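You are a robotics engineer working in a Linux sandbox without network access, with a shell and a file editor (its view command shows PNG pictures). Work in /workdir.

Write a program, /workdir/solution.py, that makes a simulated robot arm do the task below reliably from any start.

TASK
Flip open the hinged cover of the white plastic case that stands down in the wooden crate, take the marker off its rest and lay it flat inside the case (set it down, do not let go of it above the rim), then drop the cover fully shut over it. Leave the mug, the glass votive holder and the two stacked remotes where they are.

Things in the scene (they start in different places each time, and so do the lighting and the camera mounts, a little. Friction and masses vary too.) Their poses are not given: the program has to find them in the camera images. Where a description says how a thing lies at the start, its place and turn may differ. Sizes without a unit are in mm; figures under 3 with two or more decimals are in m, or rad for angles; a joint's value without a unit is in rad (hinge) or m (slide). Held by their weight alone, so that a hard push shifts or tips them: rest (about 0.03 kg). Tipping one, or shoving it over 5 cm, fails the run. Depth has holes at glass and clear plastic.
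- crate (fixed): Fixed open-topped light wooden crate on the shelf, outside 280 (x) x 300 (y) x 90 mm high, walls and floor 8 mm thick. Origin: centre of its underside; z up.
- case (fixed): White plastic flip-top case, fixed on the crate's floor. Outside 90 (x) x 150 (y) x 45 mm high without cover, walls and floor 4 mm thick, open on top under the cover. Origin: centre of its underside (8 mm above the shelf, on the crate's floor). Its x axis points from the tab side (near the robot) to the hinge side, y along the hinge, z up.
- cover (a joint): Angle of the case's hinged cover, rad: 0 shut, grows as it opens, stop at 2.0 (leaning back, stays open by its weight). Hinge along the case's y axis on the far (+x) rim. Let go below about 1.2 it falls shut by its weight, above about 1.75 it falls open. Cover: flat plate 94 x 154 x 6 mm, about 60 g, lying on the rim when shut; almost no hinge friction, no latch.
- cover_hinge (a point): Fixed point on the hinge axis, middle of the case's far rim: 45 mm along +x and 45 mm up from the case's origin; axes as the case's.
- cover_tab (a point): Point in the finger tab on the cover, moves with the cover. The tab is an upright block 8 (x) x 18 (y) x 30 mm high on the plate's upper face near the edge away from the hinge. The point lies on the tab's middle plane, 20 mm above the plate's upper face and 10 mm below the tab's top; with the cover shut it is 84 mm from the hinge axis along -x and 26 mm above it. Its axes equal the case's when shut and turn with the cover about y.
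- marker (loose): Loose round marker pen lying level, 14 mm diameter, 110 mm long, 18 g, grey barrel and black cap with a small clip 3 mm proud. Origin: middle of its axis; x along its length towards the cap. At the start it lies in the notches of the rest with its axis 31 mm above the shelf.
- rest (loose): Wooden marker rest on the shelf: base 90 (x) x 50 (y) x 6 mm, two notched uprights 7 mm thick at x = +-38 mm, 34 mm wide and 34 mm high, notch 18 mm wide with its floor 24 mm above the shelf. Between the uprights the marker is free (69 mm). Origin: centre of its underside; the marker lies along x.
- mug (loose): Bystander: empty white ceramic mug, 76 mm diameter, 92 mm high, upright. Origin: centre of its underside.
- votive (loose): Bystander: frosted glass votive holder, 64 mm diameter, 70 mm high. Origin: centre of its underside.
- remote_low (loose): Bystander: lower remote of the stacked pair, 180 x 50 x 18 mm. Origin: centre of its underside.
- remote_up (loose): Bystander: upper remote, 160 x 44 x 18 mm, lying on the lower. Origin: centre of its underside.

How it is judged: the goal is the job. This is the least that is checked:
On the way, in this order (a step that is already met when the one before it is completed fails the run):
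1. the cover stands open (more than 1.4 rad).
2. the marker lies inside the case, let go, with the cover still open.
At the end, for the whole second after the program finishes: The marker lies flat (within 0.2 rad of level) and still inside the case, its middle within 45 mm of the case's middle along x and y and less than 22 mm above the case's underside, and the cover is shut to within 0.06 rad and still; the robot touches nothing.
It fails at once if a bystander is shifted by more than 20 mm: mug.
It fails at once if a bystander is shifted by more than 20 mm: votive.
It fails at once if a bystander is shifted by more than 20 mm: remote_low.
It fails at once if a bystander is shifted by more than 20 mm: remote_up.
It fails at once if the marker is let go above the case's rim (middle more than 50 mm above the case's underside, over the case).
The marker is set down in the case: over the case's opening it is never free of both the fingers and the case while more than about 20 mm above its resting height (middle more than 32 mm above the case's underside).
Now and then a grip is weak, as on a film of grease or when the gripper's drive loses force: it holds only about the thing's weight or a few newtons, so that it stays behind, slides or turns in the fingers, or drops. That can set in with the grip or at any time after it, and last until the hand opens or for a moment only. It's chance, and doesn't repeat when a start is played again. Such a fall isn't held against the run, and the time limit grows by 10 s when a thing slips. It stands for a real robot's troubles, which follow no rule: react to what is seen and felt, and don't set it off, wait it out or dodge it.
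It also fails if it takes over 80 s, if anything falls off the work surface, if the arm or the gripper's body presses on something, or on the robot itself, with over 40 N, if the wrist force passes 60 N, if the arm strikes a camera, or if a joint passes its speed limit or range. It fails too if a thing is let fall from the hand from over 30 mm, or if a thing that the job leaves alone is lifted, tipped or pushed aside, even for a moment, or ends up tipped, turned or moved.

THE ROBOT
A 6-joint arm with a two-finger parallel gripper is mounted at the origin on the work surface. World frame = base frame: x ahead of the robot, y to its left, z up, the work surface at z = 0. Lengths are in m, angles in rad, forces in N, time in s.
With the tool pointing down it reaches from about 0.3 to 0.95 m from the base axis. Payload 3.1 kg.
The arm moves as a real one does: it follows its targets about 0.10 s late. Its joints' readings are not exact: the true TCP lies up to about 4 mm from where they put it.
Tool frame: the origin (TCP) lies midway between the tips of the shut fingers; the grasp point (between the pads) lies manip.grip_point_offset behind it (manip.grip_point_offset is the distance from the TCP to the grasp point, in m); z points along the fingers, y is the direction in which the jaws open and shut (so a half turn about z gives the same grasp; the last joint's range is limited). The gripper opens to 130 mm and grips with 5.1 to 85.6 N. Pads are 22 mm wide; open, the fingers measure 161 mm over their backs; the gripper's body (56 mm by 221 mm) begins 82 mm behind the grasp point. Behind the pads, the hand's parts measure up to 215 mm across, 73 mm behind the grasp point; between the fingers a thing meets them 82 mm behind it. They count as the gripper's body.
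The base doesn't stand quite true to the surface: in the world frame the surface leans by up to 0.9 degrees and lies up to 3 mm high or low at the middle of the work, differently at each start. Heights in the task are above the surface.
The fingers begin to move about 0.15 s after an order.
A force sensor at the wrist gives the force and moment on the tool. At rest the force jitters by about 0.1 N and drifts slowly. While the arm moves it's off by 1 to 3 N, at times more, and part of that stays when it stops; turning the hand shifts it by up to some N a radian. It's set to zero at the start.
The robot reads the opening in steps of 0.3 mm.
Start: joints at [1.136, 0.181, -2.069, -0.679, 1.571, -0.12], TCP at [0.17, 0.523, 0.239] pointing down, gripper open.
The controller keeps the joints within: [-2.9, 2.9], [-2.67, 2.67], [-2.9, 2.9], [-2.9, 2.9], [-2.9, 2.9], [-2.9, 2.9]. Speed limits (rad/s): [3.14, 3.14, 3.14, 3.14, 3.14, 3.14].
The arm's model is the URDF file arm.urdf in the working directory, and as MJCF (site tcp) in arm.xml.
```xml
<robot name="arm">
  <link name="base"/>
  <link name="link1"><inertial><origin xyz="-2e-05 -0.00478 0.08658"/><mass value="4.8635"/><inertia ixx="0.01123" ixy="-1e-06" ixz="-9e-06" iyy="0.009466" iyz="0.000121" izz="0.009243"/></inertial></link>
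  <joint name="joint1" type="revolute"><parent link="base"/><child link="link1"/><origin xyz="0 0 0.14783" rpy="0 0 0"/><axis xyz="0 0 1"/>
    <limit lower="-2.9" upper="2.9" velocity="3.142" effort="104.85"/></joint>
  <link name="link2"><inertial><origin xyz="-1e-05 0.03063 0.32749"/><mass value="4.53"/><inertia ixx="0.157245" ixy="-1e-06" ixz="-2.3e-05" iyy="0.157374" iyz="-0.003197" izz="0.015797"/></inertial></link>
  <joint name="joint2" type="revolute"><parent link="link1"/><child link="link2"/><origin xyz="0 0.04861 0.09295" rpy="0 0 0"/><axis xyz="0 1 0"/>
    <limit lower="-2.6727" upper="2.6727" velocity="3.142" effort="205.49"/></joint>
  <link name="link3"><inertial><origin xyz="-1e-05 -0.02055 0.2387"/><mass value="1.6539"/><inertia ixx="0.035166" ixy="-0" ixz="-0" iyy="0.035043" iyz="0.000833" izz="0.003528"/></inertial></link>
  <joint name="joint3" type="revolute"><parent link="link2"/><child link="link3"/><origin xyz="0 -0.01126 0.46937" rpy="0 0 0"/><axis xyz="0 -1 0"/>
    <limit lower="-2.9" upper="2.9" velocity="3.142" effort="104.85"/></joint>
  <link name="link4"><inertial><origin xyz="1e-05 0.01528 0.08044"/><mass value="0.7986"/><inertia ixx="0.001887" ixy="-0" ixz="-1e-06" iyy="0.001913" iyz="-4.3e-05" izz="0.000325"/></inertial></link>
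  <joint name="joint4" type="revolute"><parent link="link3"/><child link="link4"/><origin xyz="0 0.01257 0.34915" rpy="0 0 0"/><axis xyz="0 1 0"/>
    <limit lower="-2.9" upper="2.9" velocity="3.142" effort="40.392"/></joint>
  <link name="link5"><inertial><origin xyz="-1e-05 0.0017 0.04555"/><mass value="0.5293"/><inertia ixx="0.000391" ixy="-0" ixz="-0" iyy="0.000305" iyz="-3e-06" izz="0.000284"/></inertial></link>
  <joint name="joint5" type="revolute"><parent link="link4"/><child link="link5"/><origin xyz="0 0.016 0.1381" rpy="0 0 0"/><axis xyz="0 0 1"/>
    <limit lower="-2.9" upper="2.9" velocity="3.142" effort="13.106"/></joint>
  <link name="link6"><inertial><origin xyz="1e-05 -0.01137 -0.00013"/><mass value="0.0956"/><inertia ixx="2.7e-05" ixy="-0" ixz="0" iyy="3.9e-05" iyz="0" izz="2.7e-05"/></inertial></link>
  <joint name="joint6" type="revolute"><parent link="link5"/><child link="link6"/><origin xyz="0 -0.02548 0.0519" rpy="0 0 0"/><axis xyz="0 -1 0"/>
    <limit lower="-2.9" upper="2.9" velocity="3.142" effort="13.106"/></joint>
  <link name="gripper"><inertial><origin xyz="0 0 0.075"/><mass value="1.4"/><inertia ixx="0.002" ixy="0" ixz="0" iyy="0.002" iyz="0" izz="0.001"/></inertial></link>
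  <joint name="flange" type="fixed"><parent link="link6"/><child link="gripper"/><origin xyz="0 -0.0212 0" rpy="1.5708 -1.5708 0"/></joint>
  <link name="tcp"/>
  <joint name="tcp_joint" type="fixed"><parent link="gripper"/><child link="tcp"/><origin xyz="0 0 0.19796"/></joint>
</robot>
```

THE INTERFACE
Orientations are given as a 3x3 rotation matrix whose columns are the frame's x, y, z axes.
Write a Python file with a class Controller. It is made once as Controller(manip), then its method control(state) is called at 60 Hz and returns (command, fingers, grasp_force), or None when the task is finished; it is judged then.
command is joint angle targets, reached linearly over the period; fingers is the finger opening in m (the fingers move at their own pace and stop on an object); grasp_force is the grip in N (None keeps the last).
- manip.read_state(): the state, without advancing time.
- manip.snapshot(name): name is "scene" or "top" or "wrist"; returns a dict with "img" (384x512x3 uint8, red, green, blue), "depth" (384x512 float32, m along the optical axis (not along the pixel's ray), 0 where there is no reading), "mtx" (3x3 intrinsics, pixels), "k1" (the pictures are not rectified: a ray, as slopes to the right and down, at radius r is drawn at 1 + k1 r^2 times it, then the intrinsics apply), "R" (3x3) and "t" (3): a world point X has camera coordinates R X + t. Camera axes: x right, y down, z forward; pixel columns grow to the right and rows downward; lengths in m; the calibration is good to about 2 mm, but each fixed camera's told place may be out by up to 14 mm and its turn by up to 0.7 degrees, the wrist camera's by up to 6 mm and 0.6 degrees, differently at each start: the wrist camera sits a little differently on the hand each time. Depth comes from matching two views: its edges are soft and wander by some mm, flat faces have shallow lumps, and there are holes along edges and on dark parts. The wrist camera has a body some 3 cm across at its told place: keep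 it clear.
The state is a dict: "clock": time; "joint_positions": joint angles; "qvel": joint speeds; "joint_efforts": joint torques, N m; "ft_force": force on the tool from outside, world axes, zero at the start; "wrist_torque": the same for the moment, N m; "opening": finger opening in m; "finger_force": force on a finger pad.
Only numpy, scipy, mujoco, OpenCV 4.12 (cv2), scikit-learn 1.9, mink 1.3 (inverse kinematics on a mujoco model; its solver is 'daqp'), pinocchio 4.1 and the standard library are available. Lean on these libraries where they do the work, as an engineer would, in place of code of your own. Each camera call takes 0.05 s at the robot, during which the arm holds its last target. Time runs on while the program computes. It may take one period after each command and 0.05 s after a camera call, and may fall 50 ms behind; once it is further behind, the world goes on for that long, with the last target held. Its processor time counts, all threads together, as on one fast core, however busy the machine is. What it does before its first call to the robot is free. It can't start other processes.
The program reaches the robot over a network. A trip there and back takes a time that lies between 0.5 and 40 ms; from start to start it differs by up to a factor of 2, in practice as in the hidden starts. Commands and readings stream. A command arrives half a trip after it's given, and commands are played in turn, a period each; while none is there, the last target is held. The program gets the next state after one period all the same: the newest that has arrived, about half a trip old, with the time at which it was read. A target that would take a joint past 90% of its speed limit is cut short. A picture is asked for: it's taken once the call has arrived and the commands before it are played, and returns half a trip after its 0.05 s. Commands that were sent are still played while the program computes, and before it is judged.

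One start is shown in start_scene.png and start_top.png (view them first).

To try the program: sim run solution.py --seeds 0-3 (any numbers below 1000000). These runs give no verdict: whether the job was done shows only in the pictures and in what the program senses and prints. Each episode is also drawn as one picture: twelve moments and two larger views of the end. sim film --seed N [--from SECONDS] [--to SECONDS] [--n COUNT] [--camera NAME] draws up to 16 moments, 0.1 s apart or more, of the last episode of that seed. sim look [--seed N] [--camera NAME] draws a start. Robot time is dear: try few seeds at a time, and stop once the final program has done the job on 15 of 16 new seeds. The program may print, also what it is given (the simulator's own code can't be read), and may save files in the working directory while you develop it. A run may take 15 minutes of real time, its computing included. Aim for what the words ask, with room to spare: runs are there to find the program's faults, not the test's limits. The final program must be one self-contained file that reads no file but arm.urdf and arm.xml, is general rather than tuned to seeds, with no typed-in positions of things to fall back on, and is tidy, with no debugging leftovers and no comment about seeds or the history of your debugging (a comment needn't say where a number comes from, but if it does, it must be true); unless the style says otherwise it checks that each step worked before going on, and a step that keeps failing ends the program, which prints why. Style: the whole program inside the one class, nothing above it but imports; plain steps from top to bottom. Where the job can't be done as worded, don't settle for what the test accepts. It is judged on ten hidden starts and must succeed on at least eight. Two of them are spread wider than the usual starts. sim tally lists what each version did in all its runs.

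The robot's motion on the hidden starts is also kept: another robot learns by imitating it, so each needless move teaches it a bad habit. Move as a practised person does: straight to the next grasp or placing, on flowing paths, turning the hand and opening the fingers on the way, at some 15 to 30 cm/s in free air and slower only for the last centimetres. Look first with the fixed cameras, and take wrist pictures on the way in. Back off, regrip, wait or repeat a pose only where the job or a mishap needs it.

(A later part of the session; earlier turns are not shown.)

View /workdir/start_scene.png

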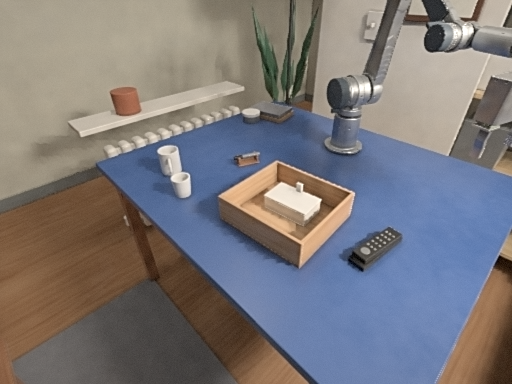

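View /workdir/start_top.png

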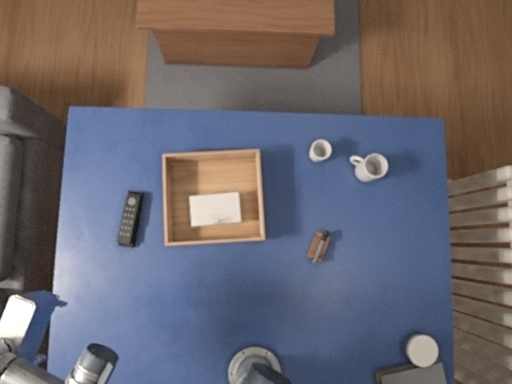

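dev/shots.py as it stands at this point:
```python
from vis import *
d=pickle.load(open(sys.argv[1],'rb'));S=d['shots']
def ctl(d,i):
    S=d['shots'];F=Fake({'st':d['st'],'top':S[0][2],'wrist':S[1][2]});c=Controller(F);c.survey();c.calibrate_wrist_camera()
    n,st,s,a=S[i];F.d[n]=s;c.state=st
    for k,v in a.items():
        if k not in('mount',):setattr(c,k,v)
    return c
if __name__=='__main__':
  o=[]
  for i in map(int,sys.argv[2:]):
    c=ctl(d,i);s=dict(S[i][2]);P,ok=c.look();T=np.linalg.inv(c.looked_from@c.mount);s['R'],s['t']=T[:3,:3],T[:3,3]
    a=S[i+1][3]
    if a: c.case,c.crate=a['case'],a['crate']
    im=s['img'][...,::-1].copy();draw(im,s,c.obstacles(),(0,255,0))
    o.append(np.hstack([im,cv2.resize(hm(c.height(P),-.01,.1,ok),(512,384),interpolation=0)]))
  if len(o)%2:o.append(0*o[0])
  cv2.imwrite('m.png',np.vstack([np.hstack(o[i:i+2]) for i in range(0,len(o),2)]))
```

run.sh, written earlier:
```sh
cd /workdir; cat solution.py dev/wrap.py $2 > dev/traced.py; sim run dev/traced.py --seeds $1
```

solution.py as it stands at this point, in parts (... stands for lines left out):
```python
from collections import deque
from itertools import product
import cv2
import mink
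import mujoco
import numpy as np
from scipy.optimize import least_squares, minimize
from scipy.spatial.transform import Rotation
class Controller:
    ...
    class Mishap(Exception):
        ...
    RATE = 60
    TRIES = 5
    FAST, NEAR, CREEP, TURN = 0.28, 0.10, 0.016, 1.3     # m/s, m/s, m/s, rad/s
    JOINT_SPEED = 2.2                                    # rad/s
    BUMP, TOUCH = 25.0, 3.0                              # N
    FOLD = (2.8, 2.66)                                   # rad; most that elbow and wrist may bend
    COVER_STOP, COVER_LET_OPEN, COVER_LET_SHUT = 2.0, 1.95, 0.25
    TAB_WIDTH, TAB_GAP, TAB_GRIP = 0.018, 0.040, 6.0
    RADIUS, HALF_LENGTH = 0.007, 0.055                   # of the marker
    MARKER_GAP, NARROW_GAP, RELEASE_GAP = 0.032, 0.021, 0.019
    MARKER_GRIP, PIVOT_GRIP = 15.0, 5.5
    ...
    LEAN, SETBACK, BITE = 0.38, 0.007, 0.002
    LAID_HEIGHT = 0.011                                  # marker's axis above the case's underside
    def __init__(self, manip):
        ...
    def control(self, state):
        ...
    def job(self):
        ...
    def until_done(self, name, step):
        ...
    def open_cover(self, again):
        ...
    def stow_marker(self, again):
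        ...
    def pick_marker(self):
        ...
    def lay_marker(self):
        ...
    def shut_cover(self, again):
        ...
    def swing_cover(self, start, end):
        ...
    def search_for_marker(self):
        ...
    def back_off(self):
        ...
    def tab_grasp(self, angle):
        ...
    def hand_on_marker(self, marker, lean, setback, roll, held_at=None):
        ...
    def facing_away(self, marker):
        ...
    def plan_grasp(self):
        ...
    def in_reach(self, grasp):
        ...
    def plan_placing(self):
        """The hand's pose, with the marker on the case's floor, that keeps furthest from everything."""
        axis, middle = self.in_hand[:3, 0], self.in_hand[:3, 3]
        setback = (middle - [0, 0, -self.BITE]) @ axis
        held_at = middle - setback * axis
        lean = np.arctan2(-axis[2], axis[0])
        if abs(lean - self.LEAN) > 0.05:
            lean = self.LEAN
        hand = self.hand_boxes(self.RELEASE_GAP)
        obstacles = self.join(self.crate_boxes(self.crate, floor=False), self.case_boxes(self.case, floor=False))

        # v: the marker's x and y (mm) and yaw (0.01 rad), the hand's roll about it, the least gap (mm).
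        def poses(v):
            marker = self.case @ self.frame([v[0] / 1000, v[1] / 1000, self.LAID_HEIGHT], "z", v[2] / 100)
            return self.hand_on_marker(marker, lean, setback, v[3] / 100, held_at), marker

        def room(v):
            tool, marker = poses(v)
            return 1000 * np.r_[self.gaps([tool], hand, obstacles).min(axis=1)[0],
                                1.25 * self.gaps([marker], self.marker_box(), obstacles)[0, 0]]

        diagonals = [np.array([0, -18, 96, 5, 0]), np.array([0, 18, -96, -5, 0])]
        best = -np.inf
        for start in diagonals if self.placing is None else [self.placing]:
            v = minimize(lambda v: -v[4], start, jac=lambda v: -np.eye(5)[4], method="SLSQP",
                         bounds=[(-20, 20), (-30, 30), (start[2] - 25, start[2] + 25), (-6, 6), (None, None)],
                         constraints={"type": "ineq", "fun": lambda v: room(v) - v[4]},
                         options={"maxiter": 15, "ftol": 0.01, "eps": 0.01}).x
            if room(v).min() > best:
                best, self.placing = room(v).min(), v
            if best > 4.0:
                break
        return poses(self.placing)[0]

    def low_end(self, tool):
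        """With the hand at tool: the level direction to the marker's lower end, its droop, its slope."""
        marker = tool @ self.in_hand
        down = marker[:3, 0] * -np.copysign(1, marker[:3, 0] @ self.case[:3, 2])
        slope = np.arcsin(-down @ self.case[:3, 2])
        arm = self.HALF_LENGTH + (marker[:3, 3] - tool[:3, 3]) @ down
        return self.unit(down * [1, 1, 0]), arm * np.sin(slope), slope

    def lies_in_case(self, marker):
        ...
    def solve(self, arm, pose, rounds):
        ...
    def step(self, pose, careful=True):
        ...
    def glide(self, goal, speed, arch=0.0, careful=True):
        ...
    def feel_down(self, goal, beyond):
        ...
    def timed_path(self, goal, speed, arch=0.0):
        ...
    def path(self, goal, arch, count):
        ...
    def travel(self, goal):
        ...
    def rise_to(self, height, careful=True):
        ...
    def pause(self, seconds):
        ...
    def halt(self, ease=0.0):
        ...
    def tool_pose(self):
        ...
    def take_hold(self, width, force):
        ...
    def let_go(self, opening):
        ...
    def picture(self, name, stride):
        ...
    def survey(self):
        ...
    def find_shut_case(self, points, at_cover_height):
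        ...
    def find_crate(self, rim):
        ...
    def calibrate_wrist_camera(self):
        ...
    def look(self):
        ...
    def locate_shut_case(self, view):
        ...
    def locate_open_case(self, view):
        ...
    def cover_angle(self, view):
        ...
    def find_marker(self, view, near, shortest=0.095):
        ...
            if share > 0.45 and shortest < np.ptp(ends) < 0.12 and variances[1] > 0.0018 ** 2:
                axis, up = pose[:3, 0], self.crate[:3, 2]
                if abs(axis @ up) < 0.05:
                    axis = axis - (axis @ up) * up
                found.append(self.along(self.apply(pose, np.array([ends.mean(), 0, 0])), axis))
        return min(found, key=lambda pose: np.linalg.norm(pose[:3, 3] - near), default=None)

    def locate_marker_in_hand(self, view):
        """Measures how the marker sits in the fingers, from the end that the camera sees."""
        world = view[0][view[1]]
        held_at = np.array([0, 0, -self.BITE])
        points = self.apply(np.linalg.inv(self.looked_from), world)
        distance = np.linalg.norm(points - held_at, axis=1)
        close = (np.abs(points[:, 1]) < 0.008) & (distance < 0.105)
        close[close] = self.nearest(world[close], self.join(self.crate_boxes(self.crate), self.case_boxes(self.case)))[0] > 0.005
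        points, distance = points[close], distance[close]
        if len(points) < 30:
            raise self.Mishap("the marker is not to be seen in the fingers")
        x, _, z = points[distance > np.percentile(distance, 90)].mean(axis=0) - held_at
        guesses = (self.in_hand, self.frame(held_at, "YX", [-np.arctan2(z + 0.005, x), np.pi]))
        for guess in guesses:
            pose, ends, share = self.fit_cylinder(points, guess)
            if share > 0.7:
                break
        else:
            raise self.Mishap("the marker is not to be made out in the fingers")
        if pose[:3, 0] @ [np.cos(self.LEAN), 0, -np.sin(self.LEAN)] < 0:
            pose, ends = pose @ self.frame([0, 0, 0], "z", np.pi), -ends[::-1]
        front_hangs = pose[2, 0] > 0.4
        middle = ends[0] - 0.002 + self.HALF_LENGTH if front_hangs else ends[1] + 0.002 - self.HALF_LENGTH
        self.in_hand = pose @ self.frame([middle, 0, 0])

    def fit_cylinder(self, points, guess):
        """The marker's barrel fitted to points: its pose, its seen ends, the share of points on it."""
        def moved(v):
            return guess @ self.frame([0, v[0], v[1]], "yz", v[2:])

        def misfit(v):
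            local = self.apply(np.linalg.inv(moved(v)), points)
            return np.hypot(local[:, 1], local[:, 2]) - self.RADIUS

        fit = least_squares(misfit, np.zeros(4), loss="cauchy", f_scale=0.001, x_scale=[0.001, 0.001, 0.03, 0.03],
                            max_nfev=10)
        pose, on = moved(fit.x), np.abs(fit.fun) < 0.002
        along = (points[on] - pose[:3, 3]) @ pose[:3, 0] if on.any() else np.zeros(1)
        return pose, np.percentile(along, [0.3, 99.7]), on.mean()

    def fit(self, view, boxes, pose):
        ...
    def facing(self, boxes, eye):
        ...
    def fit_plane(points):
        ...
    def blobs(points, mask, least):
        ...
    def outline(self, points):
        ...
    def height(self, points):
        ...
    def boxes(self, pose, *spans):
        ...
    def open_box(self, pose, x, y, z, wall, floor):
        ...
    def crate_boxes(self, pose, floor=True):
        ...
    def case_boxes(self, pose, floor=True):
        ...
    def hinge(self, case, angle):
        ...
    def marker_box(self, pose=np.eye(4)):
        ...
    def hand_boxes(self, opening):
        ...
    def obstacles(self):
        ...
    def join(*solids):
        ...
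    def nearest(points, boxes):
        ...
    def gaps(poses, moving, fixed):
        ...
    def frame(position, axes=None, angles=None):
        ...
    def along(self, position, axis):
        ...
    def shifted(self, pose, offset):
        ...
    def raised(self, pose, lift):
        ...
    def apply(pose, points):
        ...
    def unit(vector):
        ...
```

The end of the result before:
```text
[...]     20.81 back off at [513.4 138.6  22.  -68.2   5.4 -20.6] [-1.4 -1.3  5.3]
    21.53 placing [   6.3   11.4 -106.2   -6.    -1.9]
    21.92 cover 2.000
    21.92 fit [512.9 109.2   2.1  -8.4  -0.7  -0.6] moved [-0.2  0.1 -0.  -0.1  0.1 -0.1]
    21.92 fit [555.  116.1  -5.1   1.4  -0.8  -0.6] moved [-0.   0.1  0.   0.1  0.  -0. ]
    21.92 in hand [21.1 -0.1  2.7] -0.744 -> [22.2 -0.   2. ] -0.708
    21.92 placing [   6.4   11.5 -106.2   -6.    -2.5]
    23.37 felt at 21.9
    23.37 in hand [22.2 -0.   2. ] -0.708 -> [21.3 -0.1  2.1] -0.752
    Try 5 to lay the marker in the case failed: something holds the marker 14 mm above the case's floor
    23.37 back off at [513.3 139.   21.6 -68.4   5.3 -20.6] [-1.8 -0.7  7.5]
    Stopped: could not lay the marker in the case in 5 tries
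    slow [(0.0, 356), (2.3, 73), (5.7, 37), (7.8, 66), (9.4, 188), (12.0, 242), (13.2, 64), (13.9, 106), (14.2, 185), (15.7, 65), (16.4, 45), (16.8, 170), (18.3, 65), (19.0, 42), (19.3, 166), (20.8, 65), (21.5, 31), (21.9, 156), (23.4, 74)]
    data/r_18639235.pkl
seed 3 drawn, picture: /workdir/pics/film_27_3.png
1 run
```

```bash
cd /workdir; python - <<'E'
s=open('solution.py').read()
def rep(a,b):
    global s
    assert s.count(a)>=1,a
    s=s.replace(a,b)
def between(a,b,t):
    global s
    i=s.index(a);j=s.index(b,i);s=s[:i]+t+s[j:]
rep("""        lean = np.arctan2(-axis[2], axis[0])
        if abs(lean - self.LEAN) > 0.05:
            lean = self.LEAN
""","")
rep("self.hand_on_marker(marker, lean, setback, v[3] / 100, held_at)","self.hand_on_marker(marker, self.LEAN, setback, v[3] / 100, held_at)")
rep("""        axis, middle = self.in_hand[:3, 0], self.in_hand[:3, 3]
        setback = (middle - [0, 0, -self.BITE]) @ axis
        held_at = middle - setback * axis
""","""        held_at, setback = self.hold()
""")
rep("    def low_end(",'''    def hold(self):
        """Where the marker's axis passes between the pads, and how far behind its middle that is."""
        axis, middle = self.in_hand[:3, 0], self.in_hand[:3, 3]
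        setback = (middle - [0, 0, -self.BITE]) @ axis
        return middle - setback * axis, setback

    def low_end(''')
between("    def locate_marker_in_hand","    def fit_cylinder",'''    def locate_marker_in_hand(self, view):
        """Measures how the marker sits in the fingers, from its front half, which the camera sees."""
        held_at, setback = self.hold()
        world = view[0][view[1]]
        points = self.apply(np.linalg.inv(self.looked_from), world)
        distance = np.linalg.norm(points - held_at, axis=1)
        close = (np.abs(points[:, 1]) < 0.008) & (distance < 0.105)
        fixed = self.join(self.crate_boxes(self.crate), self.case_boxes(self.case))
        close[close] = self.nearest(world[close], fixed)[0] > 0.005
        points, distance = points[close], distance[close]
        if len(points) < 10:
            raise self.Mishap("the marker is not to be seen in the fingers")
        x, _, z = points[distance >= np.percentile(distance, 90)].mean(axis=0) - held_at
        for guess in (self.in_hand, self.along(held_at, [x, 0, z + 0.005])):
            pose, ends, share = self.fit_cylinder(points, guess)
            pitch = np.arctan2(pose[2, 0], pose[0, 0]) - self.LEAN
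            if share > 0.7 and abs(pitch) < 1.1:
                self.in_hand = pose @ self.frame([ends[1] + 0.002 - self.HALF_LENGTH, 0, 0])
                return
        # Seen end-on, it has swung round and hangs by its heavier front.
        self.in_hand = self.frame(held_at, "y", -self.LEAN - 1.4) @ self.frame([setback, 0, 0])

''')
open('solution.py','w').write(s)
E
sh dev/run.sh 3 dev/i_l.py
```

```text
seed 3: ran (20.75 s)
  peaks (forces smoothed over 0.04 s; joint_speed as a share of its limit): {'wrist_N': 9.99, 'joint_speed': 0.6}
  printed:
    2.33 fit [553.9 114.9  -4.8   1.1  -0.4  -0.6] moved [ 3.1  1.7  0.4 -0.1 -0.5 -0.6]
    5.72 cover 2.015
    7.81 marker (array([ 524.5, -346.4,   23.4, -166.6,   -0.6,   -0.1]), np.float64(33.4), 'in case', array([  80. , -448.1,   25.4, -158.1,   -0.2,    0.5]))
    9.38 placing [  0.7  17.7 -97.8  -6.    4.7]
    11.96 cover 2.014
    11.96 fit [513.  109.    2.1  -8.5  -0.8  -0.6] moved [ 1.6  0.5 -0.7 -0.1 -0.4 -0. ]
    11.96 fit [555.  115.9  -5.2   1.4  -0.8  -0.6] moved [ 1.1  1.  -0.4  0.3 -0.4  0.1]
    11.96 in hand [6.5 0.  0.6] -0.38 -> [ 3.   2.7 -1.7] -0.802
    11.96 placing [  0.   18.8 -95.2  -5.3   4.2]
    13.82 felt at 2.7
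    14.91 marker (array([519.4, 126.5,  13.4, 116.5,   0.1,  -0.1]), np.float64(18.2), 'in case', array([  3.8,  18.4,  10.9, 125. ,   0.8,   0.6]))
    19.31 cover 0.015
    Done: the marker lies in the case and the cover is shut.
    slow [(0.0, 411), (2.3, 84), (5.7, 45), (7.8, 81), (9.4, 210), (12.0, 235), (14.9, 69)]
    data/r_18768670.pkl
seed 3 drawn, picture: /workdir/pics/film_28_3.png
1 run
```

```bash
cd /workdir; python - <<'E'
s=open('solution.py').read()
def rep(a,b):
    global s
    assert s.count(a)>=1,a
    s=s.replace(a,b)
rep("(self.in_hand, self.along(held_at, [x, 0, z + 0.005]))","(self.along(held_at, [x, 0, z + 0.005]), self.in_hand)")
rep("""                self.in_hand = pose @ self.frame([ends[1] + 0.002 - self.HALF_LENGTH, 0, 0])
""","""                middle = pose[:3, 3] + (ends[1] + 0.002 - self.HALF_LENGTH) * pose[:3, 0]
                self.in_hand = self.along(middle * [1, 0, 1], pose[:3, 0] * [1, 0, 1])
""")
open('solution.py','w').write(s)
E
cat > dev/t5.py <<'E'
import sys;sys.argv.append(sorted(__import__('glob').glob('data/r_*'))[0])
from shots import *
for f in sorted(glob.glob('data/r_*'))[3:]:
    d=pickle.load(open(f,'rb'))
    for i,(n,st,s,a) in enumerate(d['shots']):
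        if n=='wrist' and .012<st['opening']<.015 and st['finger_force']>1:
            c=ctl(d,i);p=c.in_hand;v=c.look();c.locate_open_case(v)
            try:c.locate_marker_in_hand(v)
            except c.Mishap as e: print(e)
            q=c.in_hand;print(f,i,p[:3,3].round(4)*1e3,round(np.arctan2(p[2,0],p[0,0]),2),q[:3,3].round(4)*1e3,round(np.arctan2(q[2,0],q[0,0]),2))
E
python dev/t5.py; cat solution.py
```

```text
data/r_17952624.pkl 5 [6.5 0.  0.6] 0.38 [7.4 0.  1.5] 0.37
data/r_17953505.pkl 5 [ 6.5 -0.   0.6] 0.38 [7.  0.  1.8] 0.37
data/r_17955400.pkl 5 [ 6.5 -0.   0.6] 0.38 [ 5.3 -0.   0.9] 0.37
data/r_17955848.pkl 5 [6.5 0.  0.6] 0.38 [4.9 0.  0.4] 0.38
data/r_18062775.pkl 8 [ 5.7 -0.   2.3] 0.38 [ 6.4 -0.   1.5] 0.39
data/r_18148023.pkl 7 [ 7. -0. -2.] 0.0 [ 7.4  0.  -2.5] 0.0
data/r_18198949.pkl 7 [17.8 -1.2  1.4] 0.0 [19.4  0.   0.4] -0.01
data/r_18198949.pkl 11 [6.5 0.  0.6] 0.38 [6.8 0.  0.7] 0.39
data/r_18548482.pkl 5 [6.5 0.  0.6] 0.38 [ 7.3 -0.  -7.1] -0.31
data/r_18639235.pkl 5 [6.5 0.  0.6] 0.38 [ 3.5 -0.  -0.3] 0.83
data/r_18639235.pkl 6 [14.4  4.5 10.1] 0.8 [ 5.4 -0.   0. ] 0.76
data/r_18639235.pkl 7 [16.  -0.3 10.1] 0.76 [ 6.5  0.  -3.8] 0.76
data/r_18639235.pkl 8 [18.1  0.4  7.1] 0.76 [ 8.5 -0.  -2.6] 0.76
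data/r_18639235.pkl 9 [18.2  0.1  6.6] 0.76 [ 8.8  0.  -5.4] 0.74
data/r_18639235.pkl 10 [20.   0.2  4.7] 0.74 [10.6  0.  -4.5] 0.76
data/r_18639235.pkl 11 [19.7  0.1  4.3] 0.76 [10.8  0.  -6.8] 0.73
data/r_18639235.pkl 12 [21.3  0.1  2.6] 0.73 [12.3 -0.  -5.4] 0.74
data/r_18639235.pkl 13 [21.1 -0.1  2.7] 0.74 [11.8 -0.  -7. ] 0.71
data/r_18639235.pkl 14 [22.2 -0.   2. ] 0.71 [13.3 -0.  -5.4] 0.75
data/r_18768670.pkl 5 [6.5 0.  0.6] 0.38 [ 3.5 -0.  -0.3] 0.83
from collections import deque
from itertools import product

import cv2
import mink
import mujoco
import numpy as np
from scipy.optimize import least_squares, minimize
from scipy.spatial.transform import Rotation


class Controller:
    """Opens the case by its tab, lays the marker in it and shuts it again.

    The hand is too wide to go straight down between the open cover and the crate's wall.
    So the marker is held like a pen, at the fingertips of a leaning hand, and is laid
    diagonally: one end of the hand then passes beside the cover, the other above the crate.

    Poses are 4x4 matrices in the world frame. Solids are sets of boxes, as a pair
    (poses, half sizes). The steps are generators that yield one command per period.
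    """

    class Mishap(Exception):
        """A step did not work; the message says why."""

    RATE = 60
    TRIES = 5
    FAST, NEAR, CREEP, TURN = 0.28, 0.10, 0.016, 1.3     # m/s, m/s, m/s, rad/s
    JOINT_SPEED = 2.2                                    # rad/s
    BUMP, TOUCH = 25.0, 3.0                              # N
    FOLD = (2.8, 2.66)                                   # rad; most that elbow and wrist may bend
    COVER_STOP, COVER_LET_OPEN, COVER_LET_SHUT = 2.0, 1.95, 0.25
    TAB_WIDTH, TAB_GAP, TAB_GRIP = 0.018, 0.040, 6.0
    RADIUS, HALF_LENGTH = 0.007, 0.055                   # of the marker
    MARKER_GAP, NARROW_GAP, RELEASE_GAP = 0.032, 0.021, 0.019
    MARKER_GRIP, PIVOT_GRIP = 15.0, 5.5
    # The pen grip: the hand's lean, how far behind the marker's middle it takes hold, and
    # how far the fingertips reach past the marker's axis.
    LEAN, SETBACK, BITE = 0.38, 0.007, 0.002
    LAID_HEIGHT = 0.011                                  # marker's axis above the case's underside

    def __init__(self, manip):
        self.manip = manip
        model = mujoco.MjModel.from_xml_path("arm.xml")
        self.arm = mink.Configuration(model)
        self.reach = mink.FrameTask("tcp", "site", position_cost=1.0, orientation_cost=0.3)
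        self.limits = [mink.ConfigurationLimit(model, min_distance_from_limits=0.04)]
        self.smoothing = np.hanning(22)[1:-1] / np.hanning(22).sum()
        self.rays = {}
        self.readings = deque(maxlen=3)
        self.fingers, self.grip = self.TAB_GAP, self.TAB_GRIP
        self.held_width = None
        self.state = manip.read_state()
        self.halt()
        self.steps = self.job()

    def control(self, state):
        self.state = state
        self.readings.append(state["ft_force"])
        self.force = np.median(self.readings, axis=0)
        try:
            return next(self.steps, None)
        except self.Mishap as why:
            print(f"Stopped: {why}")
            return None

    # ------------------------------------------------------------------ the job

    def job(self):
        self.survey()
        self.calibrate_wrist_camera()
        yield from self.until_done("open the cover", self.open_cover)
        yield from self.until_done("lay the marker in the case", self.stow_marker)
        yield from self.until_done("shut the cover", self.shut_cover)
        print("Done: the marker lies in the case and the cover is shut.")

    def until_done(self, name, step):
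        for attempt in range(self.TRIES):
            try:
                return (yield from step(again=attempt > 0))
            except self.Mishap as why:
                print(f"Try {attempt + 1} to {name} failed: {why}")
                yield from self.back_off()
        raise self.Mishap(f"could not {name} in {self.TRIES} tries")

    def open_cover(self, again):
        self.fingers = self.TAB_GAP
        yield from self.travel(self.raised(self.tab_grasp(0.0), 0.11))
        yield from self.glide(self.raised(self.goal, -0.028), 0.08)
        view = self.look()
        if not again or self.cover_angle(view) < 1.0:
            self.locate_shut_case(view)
            yield from self.glide(self.raised(self.tab_grasp(0.0), 0.035), 0.15)
            yield from self.swing_cover(0.0, self.COVER_LET_OPEN)
            view = self.look()
        if self.cover_angle(view) < 1.8:
            raise self.Mishap("the cover does not stand open")
        self.cover = self.COVER_STOP

    def stow_marker(self, again):
        if self.held_width is None:
            if again:
                yield from self.search_for_marker()
                if self.lies_in_case(self.marker):
                    return
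            yield from self.pick_marker()
        yield from self.lay_marker()

    def pick_marker(self):
        # Look at it on the way in, and grasp it where it is seen.
        self.fingers = self.MARKER_GAP
        heading = self.along(self.marker[:3, 3], self.marker[:3, 0] * [1, 1, 0])
        over = self.hand_on_marker(self.facing_away(heading), 0.15, 0.03, 0.0)
        yield from self.travel(self.raised(over, max(0.125, 0.15 - over[2, 3])))
        yield from self.glide(self.raised(self.goal, -0.028), 0.08)
        seen = self.find_marker(self.look(), near=self.marker[:3, 3])
        if seen is None:
            raise self.Mishap("the marker is not where it was seen")
        self.marker = seen
        if self.rest is None:
            self.rest = self.raised(seen, -0.031)
        grasp, self.fingers = self.plan_grasp()

        # Off its rest, the marker lies so low that the fingertips have to feel their way.
        if abs(self.height(seen[:3, 3]) - 0.031) < 0.006 and np.linalg.norm((seen - self.rest)[:2, 3]) < 0.03:
            yield from self.glide(self.raised(grasp, 0.035), 0.15)
            yield from self.glide(self.raised(grasp, 0.008), self.NEAR)
            yield from self.glide(grasp, 0.05)
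        else:
            yield from self.glide(self.raised(grasp, max(0.05, 0.11 - grasp[2, 3])), self.NEAR)
            yield from self.feel_down(grasp, 0.0)
        yield from self.take_hold(2 * self.RADIUS, self.MARKER_GRIP)
        self.in_hand = np.linalg.inv(self.goal) @ self.marker
        self.placing = None

    def lay_marker(self):
        # Carry it to the case.
        place = self.plan_placing()
        droop = self.low_end(place)[1]
        if self.height(self.goal[:3, 3]) < 0.1:
            yield from self.glide(self.raised(self.goal, 0.015), self.NEAR)
            yield from self.rise_to(0.115)
        yield from self.travel(self.raised(place, 0.12 + droop))
        yield from self.glide(self.raised(self.goal, -0.025), 0.07)

        # See the case, and the marker in the fingers, from where the hand will go down.
        view = self.look()
        if self.cover_angle(view) < 1.8:
            raise self.Mishap("the cover no longer stands open")
        self.locate_open_case(view)
        self.locate_marker_in_hand(view)
        place = self.plan_placing()

        # A marker that is not level meets the floor with one end, and pivots flat about it.
        toward, droop, slope = self.low_end(place)
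        if slope > 0.08:
            self.grip = self.PIVOT_GRIP
            arm = droop / np.sin(slope)
            arc = [self.shifted(place, arm * ((1 - np.cos(angle)) * toward + [0, 0, np.sin(angle)]))
                   for angle in np.arange(slope, 0.45, -0.15)]
            for pose in [self.raised(pose, 0.045) for pose in arc[:1]] + arc:
                yield from self.glide(pose, 0.05)
        else:
            yield from self.glide(self.raised(place, 0.055), self.NEAR)
        yield from self.feel_down(place, 0.004)
        if self.goal[2, 3] - place[2, 3] > 0.004:
            self.locate_marker_in_hand(self.look())
            short = (np.linalg.inv(self.case) @ self.looked_from @ self.in_hand)[2, 3] - self.LAID_HEIGHT
            if short > 0.005:
                raise self.Mishap(f"something holds the marker {short * 1000:.0f} mm above the case's floor")

        # Let go, and check on the way out.
        yield from self.let_go(self.RELEASE_GAP)
        self.marker = place
        yield from self.glide(self.raised(place, 0.05), 0.13)
        self.fingers = self.TAB_GAP
        yield from self.glide(self.raised(place, 0.145), 0.2)
        seen = self.find_marker(self.look(), near=place[:3, 3], shortest=0.05)
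        if seen is None or not self.lies_in_case(seen):
            raise self.Mishap("the marker is not seen lying flat in the case")

    def shut_cover(self, again):
        self.fingers = self.TAB_GAP
        if again:
            yield from self.travel(self.raised(self.tab_grasp(0.0), 0.11))
            yield from self.pause(0.3)
            if self.cover_angle(self.look()) < 0.05:
                return
        yield from self.travel(self.tab_grasp(self.COVER_STOP) @ self.frame([0, 0, -0.06]))
        yield from self.swing_cover(self.COVER_STOP, self.COVER_LET_SHUT)
        yield from self.pause(0.35)
        if self.cover_angle(self.look()) > 0.05:
            raise self.Mishap("the cover is not shut")

    def swing_cover(self, start, end):
        """Takes the tab, carries it round the hinge, lets go and draws back."""
        yield from self.glide(self.tab_grasp(start) @ self.frame([0, 0, -0.01]), self.NEAR)
        yield from self.glide(self.tab_grasp(start), 0.06)
        yield from self.take_hold(self.TAB_WIDTH, self.TAB_GRIP)
        for angle in np.linspace(start, end, round(abs(end - start) / 1.6 * self.RATE)):
            yield from self.step(self.tab_grasp(angle))
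        yield from self.pause(0.2)
        yield from self.let_go(self.TAB_GAP)
        yield from self.glide(self.goal @ self.frame([0, 0, -0.065]), 0.18)

    def search_for_marker(self):
        """Looks down from above for a marker that got away, first where it was lost."""
        self.fingers = 0.11
        lost = self.marker[:3, 3]
        around = [lost + offset for offset in ([0.13, 0, 0], [0, -0.25, 0], [-0.13, 0, 0], [0, 0.25, 0])]
        for x, y, _ in [lost, self.case[:3, 3], *around]:
            radius = np.clip(np.hypot(x, y) - 0.03, 0.36, 0.85)
            yield from self.travel(self.frame([0, 0, 0], "z", np.arctan2(y, x)) @ self.frame([radius, 0, 0.21], "x", np.pi))
            yield from self.pause(0.35)
            seen = self.find_marker(self.look(), near=lost)
            if seen is not None:
                self.marker = seen
                return
        raise self.Mishap("the marker is nowhere to be seen")

    def back_off(self):
        """Gets clear after a mishap. A marker that is still in the fingers stays there."""
        if self.held_width == 2 * self.RADIUS:
            self.grip = self.MARKER_GRIP
        elif self.fingers == 0:
            yield from self.let_go(self.state["opening"] + 0.006)
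        yield from self.rise_to(0.16, careful=False)

    # ------------------------------------------------------------------ planning

    def tab_grasp(self, angle):
        """The hand on the tab. It tilts only a little; the tab pivots between the pads."""
        tab = self.hinge(self.case, angle) @ [-0.084, 0, 0.028, 1]
        hand = self.case @ self.frame([0, 0, 0], "xy", [np.pi, 0.14 * angle])
        hand[:3, 3] = tab[:3] + self.manip.grip_point_offset * hand[:3, 2]
        return hand

    def hand_on_marker(self, marker, lean, setback, roll, held_at=None):
        """The hand's pose with the point held_at, in the tool frame, on the marker's axis.

        Without held_at, the less the hand leans the deeper it bites: its pads' corners hang less low.
        """
        if held_at is None:
            held_at = np.array([0, 0, -self.BITE - 0.005 * (self.LEAN - abs(lean))])
        return marker @ self.frame([-setback, 0, 0], "XY", [np.pi + roll, lean]) @ self.frame(-held_at)

    def facing_away(self, marker):
        """The marker's frame with x towards the end that is further from the robot."""
        return self.along(marker[:3, 3], marker[:3, 0] * np.copysign(1, marker[:2, 0] @ marker[:2, 3]))

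    def plan_grasp(self):
        """The pen grip, or else the likest grip that has room and is in reach; and its opening."""
        marker, obstacles = self.facing_away(self.marker), self.obstacles()
        self.marker = marker
        for lean in (self.LEAN, 0.28, 0.18, 0.08):
            grasp = self.hand_on_marker(marker, lean, self.SETBACK, 0.0)
            if self.gaps([grasp], self.hand_boxes(self.MARKER_GAP), obstacles).min() > 0.004 and self.in_reach(grasp):
                return grasp, self.MARKER_GAP
        options = np.array(list(product((self.LEAN, 0.0, -0.3), (self.SETBACK, 0.018, -0.005, 0.032),
                                        (0.0, 0.15, -0.15, 0.35, -0.35))))
        grasps = np.array([self.hand_on_marker(marker, *option) for option in options])
        hand = self.hand_boxes(self.NARROW_GAP)
        room = np.min([self.gaps(self.raised(grasps, lift), hand, obstacles).min(axis=(1, 2))
                       for lift in (0.0, 0.03, 0.06)], axis=0)
        oddness = np.abs(options - options[0]) @ [0.002, 0.06, 0.006]
        for best in np.argsort(oddness - np.minimum(room, 0.005)):
            if room[best] > 0 and self.in_reach(grasps[best]):
                return grasps[best], self.NARROW_GAP
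        raise self.Mishap("the marker lies where the hand has no room")

    def in_reach(self, grasp):
        """Whether the arm can take up a grasp and lift from it without folding up."""
        arm = mink.Configuration(self.arm.model, self.arm.q)
        for pose in (self.raised(grasp, 0.07), grasp):
            self.solve(arm, pose, 7)
            if np.linalg.norm(self.reach.compute_error(arm)) > 0.001 or (np.abs(arm.q[2:4]) > self.FOLD).any():
                return False
        return True

    def plan_placing(self):
        """The hand's pose, with the marker on the case's floor, that keeps furthest from everything."""
        held_at, setback = self.hold()
< truncated lines 303-546 >
... & (points[:, 2] < -0.112)][::10]
        per_y, per_z, _ = np.linalg.lstsq(np.c_[face[:, 1:], np.ones(len(face))], face[:, 0], rcond=None)[0]
        turn = self.frame([0, 0, 0], "zy", [per_y, -0.027 - per_z])
        points = self.apply(turn, points[(points[:, 2] > -0.08) & (points[:, 2] < 0.012)])
        tips = []
        for side in (1, -1):
            finger = points[(np.abs(side * points[:, 1] - 0.072) < 0.022) & (np.abs(points[:, 0]) < 0.025)]
            edge = np.percentile(finger[np.abs(finger[:, 2] + 0.05) < 0.015, 0], 90)
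            tip = np.percentile(finger[finger[:, 0] > edge - 0.002, 2], 99)
            pad = finger[(np.abs(finger[:, 0] - edge + 0.01) < 0.005) & (np.abs(finger[:, 2] - tip + 0.011) < 0.005)]
            tips.append([edge, np.median(pad[:, 1]), tip])
        self.mount = self.frame([0.0098, 0, -0.0067] - np.mean(tips, axis=0)) @ turn @ self.told_mount

    def look(self):
        """A wrist picture: world points, and which of them are sound and not the hand."""
        points, sound, camera = self.picture("wrist", 2)
        self.looked_from = camera @ np.linalg.inv(self.told_mount)
        self.eye = (self.looked_from @ self.mount)[:3, 3]
        points = self.apply(self.mount, points)
        x, y, z = np.moveaxis(points, -1, 0)
        finger = (np.abs(x) < 0.018) & (np.abs(np.abs(y) - self.state["opening"] / 2 - 0.009) < 0.012) & (z < 0.008)
        return self.apply(self.looked_from, points), sound & (z > -0.07) & ~finger

    def locate_shut_case(self, view):
        """Exact poses of case and crate. All else seen from the top camera is corrected with them."""
        points, sound = view
        beside = np.linalg.norm(points[..., :2] - self.case[:2, 3], axis=-1) < 0.13
        floor = np.percentile(points[sound & beside][:, 2], 15)
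        found = self.find_shut_case(points, sound & (np.abs(points[..., 2] - floor - 0.051) < 0.012))
        shift = self.frame(found[:3, 3] - self.case[:3, 3])
        self.crate = self.fit(view, self.crate_boxes(np.eye(4)), shift @ self.crate)
        self.marker = shift @ self.marker
        self.clutter = [(shift @ pose, half) for pose, half in self.clutter]
        up = self.crate[:3, 2]
        self.plane = np.array([-up[0], -up[1], up @ self.crate[:3, 3]]) / up[2]
        tilt = self.frame([0, 0, 0], "xy", [-up[1], up[0]])
        self.case = self.frame(found[:3, 3] + 0.051 * ([0, 0, 1] - up)) @ tilt @ self.frame(-found[:3, 3]) @ found

    def locate_open_case(self, view):
        ground = self.boxes(np.eye(4), (-60, 100, -90, 90, 0, 0))
        self.case = self.fit(view, self.join(self.case_boxes(np.eye(4)), ground), self.case)
        self.crate = self.fit(view, self.crate_boxes(np.eye(4)), self.crate)

    def cover_angle(self, view):
        """The median bearing from the hinge of the points in the space the cover sweeps."""
        x, y, z = self.apply(np.linalg.inv(self.hinge(self.case, 0.0)), view[0][view[1]]).T
        radius = np.hypot(x, z)
        bearing = np.arctan2(z, -x)
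        swept = (np.abs(y) < 0.07) & (radius > 0.04) & (radius < 0.095) & (bearing > -0.05) & (bearing < 2.25)
        if swept.sum() < 40:
            raise self.Mishap("the cover is not to be seen")
        angle = np.median(bearing[swept])
        eye_x, _, eye_z = self.apply(np.linalg.inv(self.hinge(self.case, 0.0)), self.eye)
        upper_face_seen = np.arctan2(eye_z, -eye_x) > angle
        return angle - upper_face_seen * 0.006 / np.median(radius[swept])

    def find_marker(self, view, near, shortest=0.095):
        """The marker's pose among the points that belong to nothing fixed, or None."""
        points, sound = view
        x, y, z = np.moveaxis(self.apply(np.linalg.inv(self.crate), points), -1, 0)
        past_wall = np.maximum(np.abs(x) - 0.136, np.abs(y) - 0.146)
        bare = sound & (past_wall > 0.01) & (np.abs(z) < 0.008)
        ground = np.where(past_wall < 0, 0.008, self.fit_plane(np.c_[x[bare], y[bare], z[bare]][::20]) @
                          np.stack([x, y, np.ones_like(x)], axis=1) if bare.sum() > 2000 else 0.0)
        sound = sound & (np.abs(past_wall) > 0.009) & (z > ground + 0.009) & (z < 0.08)
        inside = sound & (past_wall < 0)
        sound[inside] = self.nearest(points[inside], self.case_boxes(self.case))[0] > 0.005
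        linked = cv2.dilate(sound.astype(np.uint8), np.ones((3, 3)))
        found = []
        for blob in self.blobs(np.where(sound[..., None], points, np.nan), linked, 100):
            blob = blob[np.isfinite(blob[:, 0])]
            middle = blob.mean(axis=0)
            variances, axes = np.linalg.eigh(np.cov(blob.T))
            if len(blob) < 60 or variances[1] > 0.012 ** 2 or not 0.2 * shortest < np.sqrt(variances[2]) < 0.045:
                continue
            pose, ends, share = self.fit_cylinder(blob, self.along(middle - [0, 0, 0.005], axes[:, 2]))
            if share > 0.45 and shortest < np.ptp(ends) < 0.12 and variances[1] > 0.0018 ** 2:
                axis, up = pose[:3, 0], self.crate[:3, 2]
                if abs(axis @ up) < 0.05:
                    axis = axis - (axis @ up) * up
                found.append(self.along(self.apply(pose, np.array([ends.mean(), 0, 0])), axis))
        return min(found, key=lambda pose: np.linalg.norm(pose[:3, 3] - near), default=None)

    def locate_marker_in_hand(self, view):
        """Measures how the marker sits in the fingers, from its front half, which the camera sees."""
        held_at, setback = self.hold()
        world = view[0][view[1]]
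        points = self.apply(np.linalg.inv(self.looked_from), world)
        distance = np.linalg.norm(points - held_at, axis=1)
        close = (np.abs(points[:, 1]) < 0.008) & (distance < 0.105)
        fixed = self.join(self.crate_boxes(self.crate), self.case_boxes(self.case))
        close[close] = self.nearest(world[close], fixed)[0] > 0.005
        points, distance = points[close], distance[close]
        if len(points) < 10:
            raise self.Mishap("the marker is not to be seen in the fingers")
        x, _, z = points[distance >= np.percentile(distance, 90)].mean(axis=0) - held_at
        for guess in (self.along(held_at, [x, 0, z + 0.005]), self.in_hand):
            pose, ends, share = self.fit_cylinder(points, guess)
            pitch = np.arctan2(pose[2, 0], pose[0, 0]) - self.LEAN
            if share > 0.7 and abs(pitch) < 1.1:
                middle = pose[:3, 3] + (ends[1] + 0.002 - self.HALF_LENGTH) * pose[:3, 0]
                self.in_hand = self.along(middle * [1, 0, 1], pose[:3, 0] * [1, 0, 1])
                return
        # Seen end-on, it has swung round and hangs by its heavier front.
        self.in_hand = self.frame(held_at, "y", -self.LEAN - 1.4) @ self.frame([setback, 0, 0])

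    def fit_cylinder(self, points, guess):
        """The marker's barrel fitted to points: its pose, its seen ends, the share of points on it."""
        def moved(v):
            return guess @ self.frame([0, v[0], v[1]], "yz", v[2:])

        def misfit(v):
            local = self.apply(np.linalg.inv(moved(v)), points)
            return np.hypot(local[:, 1], local[:, 2]) - self.RADIUS

        fit = least_squares(misfit, np.zeros(4), loss="cauchy", f_scale=0.001, x_scale=[0.001, 0.001, 0.03, 0.03],
                            max_nfev=10)
        pose, on = moved(fit.x), np.abs(fit.fun) < 0.002
        along = (points[on] - pose[:3, 3]) @ pose[:3, 0] if on.any() else np.zeros(1)
        return pose, np.percentile(along, [0.3, 99.7]), on.mean()

    def fit(self, view, boxes, pose):
        """Moves a solid's pose until the points near it lie on the faces turned to the camera."""
        faces = self.facing(boxes, self.apply(np.linalg.inv(pose), self.eye))
        points = view[0][view[1]]
        local = self.apply(np.linalg.inv(pose), points)
        extent = np.abs(boxes[0][:, :3, 3]) + np.einsum("nij,nj->ni", np.abs(boxes[0][:, :3, :3]), boxes[1])
        within = (np.abs(local) < extent.max(axis=0) + 0.008).all(axis=1)
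        low = local[:, 2] < 0.012
        points = np.vstack([part[::len(part) // most + 1]
                            for part, most in ((points[within & low], 250), (points[within & ~low], 1000))])
        for tolerance in (0.008, 0.005, 0.003, 0.002, 0.0015, 0.001, 0.001):
            local = self.apply(np.linalg.inv(pose), points)
            distance, normal = self.nearest(local, faces)
            weight = 1 / (1 + (distance / tolerance) ** 2) ** 2
            slope = np.c_[normal, np.cross(local, normal)]
            damping = np.diag([1, 1, 1, 0.01, 0.01, 0.01])
            move = np.linalg.solve(slope.T * weight @ slope + damping, slope.T @ (weight * distance))
            pose = pose @ self.frame(move[:3], "xyz", move[3:])
        return pose

    def facing(self, boxes, eye):
        """The faces of boxes that are turned to eye, as boxes of no thickness."""
        faces = []
        for pose, half in zip(*boxes):
            seen_from = (eye - pose[:3, 3]) @ pose[:3, :3]
            for axis in np.eye(3)[np.abs(seen_from) > half]:
                faces.append(([pose @ self.frame(axis * half * np.sign(seen_from))], [half * (1 - axis)]))
        return self.join(*faces)

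    @staticmethod
    def fit_plane(points):
        design = np.c_[points[:, :2], np.ones(len(points))]
        plane = np.array([0, 0, np.median(points[:, 2])])
        for tolerance in (0.02, 0.01, 0.005, 0.004):
            on = np.abs(design @ plane - points[:, 2]) < tolerance
            plane = np.linalg.lstsq(design[on], points[on, 2], rcond=None)[0]
        return plane

    @staticmethod
    def blobs(points, mask, least):
        count, labels, stats, _ = cv2.connectedComponentsWithStats(mask.astype(np.uint8))
        return [points[labels == i] for i in range(1, count) if stats[i, cv2.CC_STAT_AREA] >= least]

    def outline(self, points):
        """The smallest rectangle round points: its pose (x along it), length and width."""
        (x, y), (a, b), degrees = cv2.minAreaRect(points[:, :2].astype(np.float32))
        return self.frame([x, y, 0], "z", np.radians(degrees + 90 * (b > a))), max(a, b), min(a, b)

    def height(self, points):
        return points[..., 2] - points[..., :2] @ self.plane[:2] - self.plane[2]

    # ------------------------------------------------------------------ solids (sizes in mm)

    def boxes(self, pose, *spans):
        """Boxes from their (x from, x to, y from, y to, z from, z to) in the frame pose."""
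        spans = np.reshape(spans, (-1, 3, 2)) / 1000
        poses = np.tile(np.eye(4), (len(spans), 1, 1))
        poses[:, :3, 3] = spans.mean(axis=2)
        return pose @ poses, np.ptp(spans, axis=2) / 2

    def open_box(self, pose, x, y, z, wall, floor):
        spans = [(-x, wall - x, -y, y, 0, z), (x - wall, x, -y, y, 0, z),
                 (-x, x, -y, wall - y, 0, z), (-x, x, y - wall, y, 0, z)]
        return self.boxes(pose, *spans, *([(-x, x, -y, y, 0, wall)] if floor else []))

    def crate_boxes(self, pose, floor=True):
        return self.open_box(pose, 140, 150, 90, 8, floor)

    def case_boxes(self, pose, floor=True):
        return self.join(self.open_box(pose, 45, 75, 45, 4, floor),
                         self.boxes(self.hinge(pose, self.cover), (-92, 2, -77, 77, 0, 6), (-88, -80, -9, 9, 6, 36)))

    def hinge(self, case, angle):
        return case @ self.frame([0.045, 0, 0.045], "y", angle)

    def marker_box(self, pose=np.eye(4)):
        return self.boxes(pose, (-55, 55, -7, 7, -7, 7))

    def hand_boxes(self, opening):
        gap = 500 * opening
        fingers = [(-11, 11, side * gap, side * (gap + thick), top, tip)
                   for side in (1, -1) for thick, top, tip in ((10, -30, 0), (15.5, -85, -30))]
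        return self.boxes(np.eye(4), (-28, 28, -110.5, 110.5, -195, -93.5),
                          (-20, 20, -gap - 42.5, gap + 42.5, -93.5, -84.5), *fingers)

    def obstacles(self):
        solids = [self.crate_boxes(self.crate, floor=False), self.case_boxes(self.case, floor=False)]
        solids += [([pose], [half]) for pose, half in self.clutter]
        if self.rest is not None:
            solids.append(self.boxes(self.rest, (-41.5, -34.5, -17, 17, 0, 34), (34.5, 41.5, -17, 17, 0, 34)))
        return self.join(*solids)

    @staticmethod
    def join(*solids):
        return tuple(np.concatenate(part) for part in zip(*solids))

    @staticmethod
    def nearest(points, boxes):
        """Signed distance of each point from a solid, and the solid's normal there."""
        poses, halves = boxes
        local = (points[None] - poses[:, None, :3, 3]) @ poses[:, :3, :3]
        beyond = np.abs(local) - halves[:, None]
        x, y, z = np.moveaxis(beyond, -1, 0)
        deepest = np.maximum(np.maximum(x, y), z)
        outside = np.maximum(beyond, 0)
        distance = np.sqrt(np.einsum("bni,bni->bn", outside, outside)) + np.minimum(deepest, 0)
        which = distance.argmin(axis=0), np.arange(len(points))
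        normal = np.where(deepest[which][:, None] > 0, outside[which], beyond[which] == deepest[which][:, None])
        normal *= np.sign(local[which]) / np.linalg.norm(normal, axis=1, keepdims=True)
        return distance[which], np.einsum("nij,nj->ni", poses[which[0], :3, :3], normal)

    @staticmethod
    def gaps(poses, moving, fixed):
        """Separating-axis gap for each pose, moving box and fixed box; negative if they overlap."""
        placed = (np.asarray(poses)[:, None] @ moving[0])[:, :, None]
        relative = np.linalg.inv(fixed[0]) @ placed
        turn, offset = relative[..., :3, :3], relative[..., :3, 3:]
        own = np.swapaxes(turn, -1, -2)
        crossed = [own @ np.cross(axis, np.eye(3)) for axis in np.eye(3)]
        axes = np.concatenate([np.broadcast_to(np.eye(3), own.shape), own, *crossed], axis=-2)
        gap = np.abs(axes @ offset) - np.abs(axes) @ fixed[1][..., None] - np.abs(axes @ turn) @ moving[1][:, None, :, None]
        size = np.linalg.norm(axes, axis=-1)
        return np.where(size > 1e-3, gap[..., 0] / np.maximum(size, 1e-3), -np.inf).max(axis=-1)

    # ------------------------------------------------------------------ poses

    @staticmethod
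    def frame(position, axes=None, angles=None):
        pose = np.eye(4)
        pose[:3, 3] = position
        if axes:
            pose[:3, :3] = Rotation.from_euler(axes, angles).as_matrix()
        return pose

    def along(self, position, axis):
        """A frame with x along axis and y level."""
        return self.frame(position, "ZY", [np.arctan2(axis[1], axis[0]), -np.arctan2(axis[2], np.hypot(axis[0], axis[1]))])

    def shifted(self, pose, offset):
        return self.frame(offset) @ pose

    def raised(self, pose, lift):
        return self.shifted(pose, [0, 0, lift])

    @staticmethod
    def apply(pose, points):
        return points @ pose[:3, :3].T + pose[:3, 3]

    @staticmethod
    def unit(vector):
        return vector / np.linalg.norm(vector)
```

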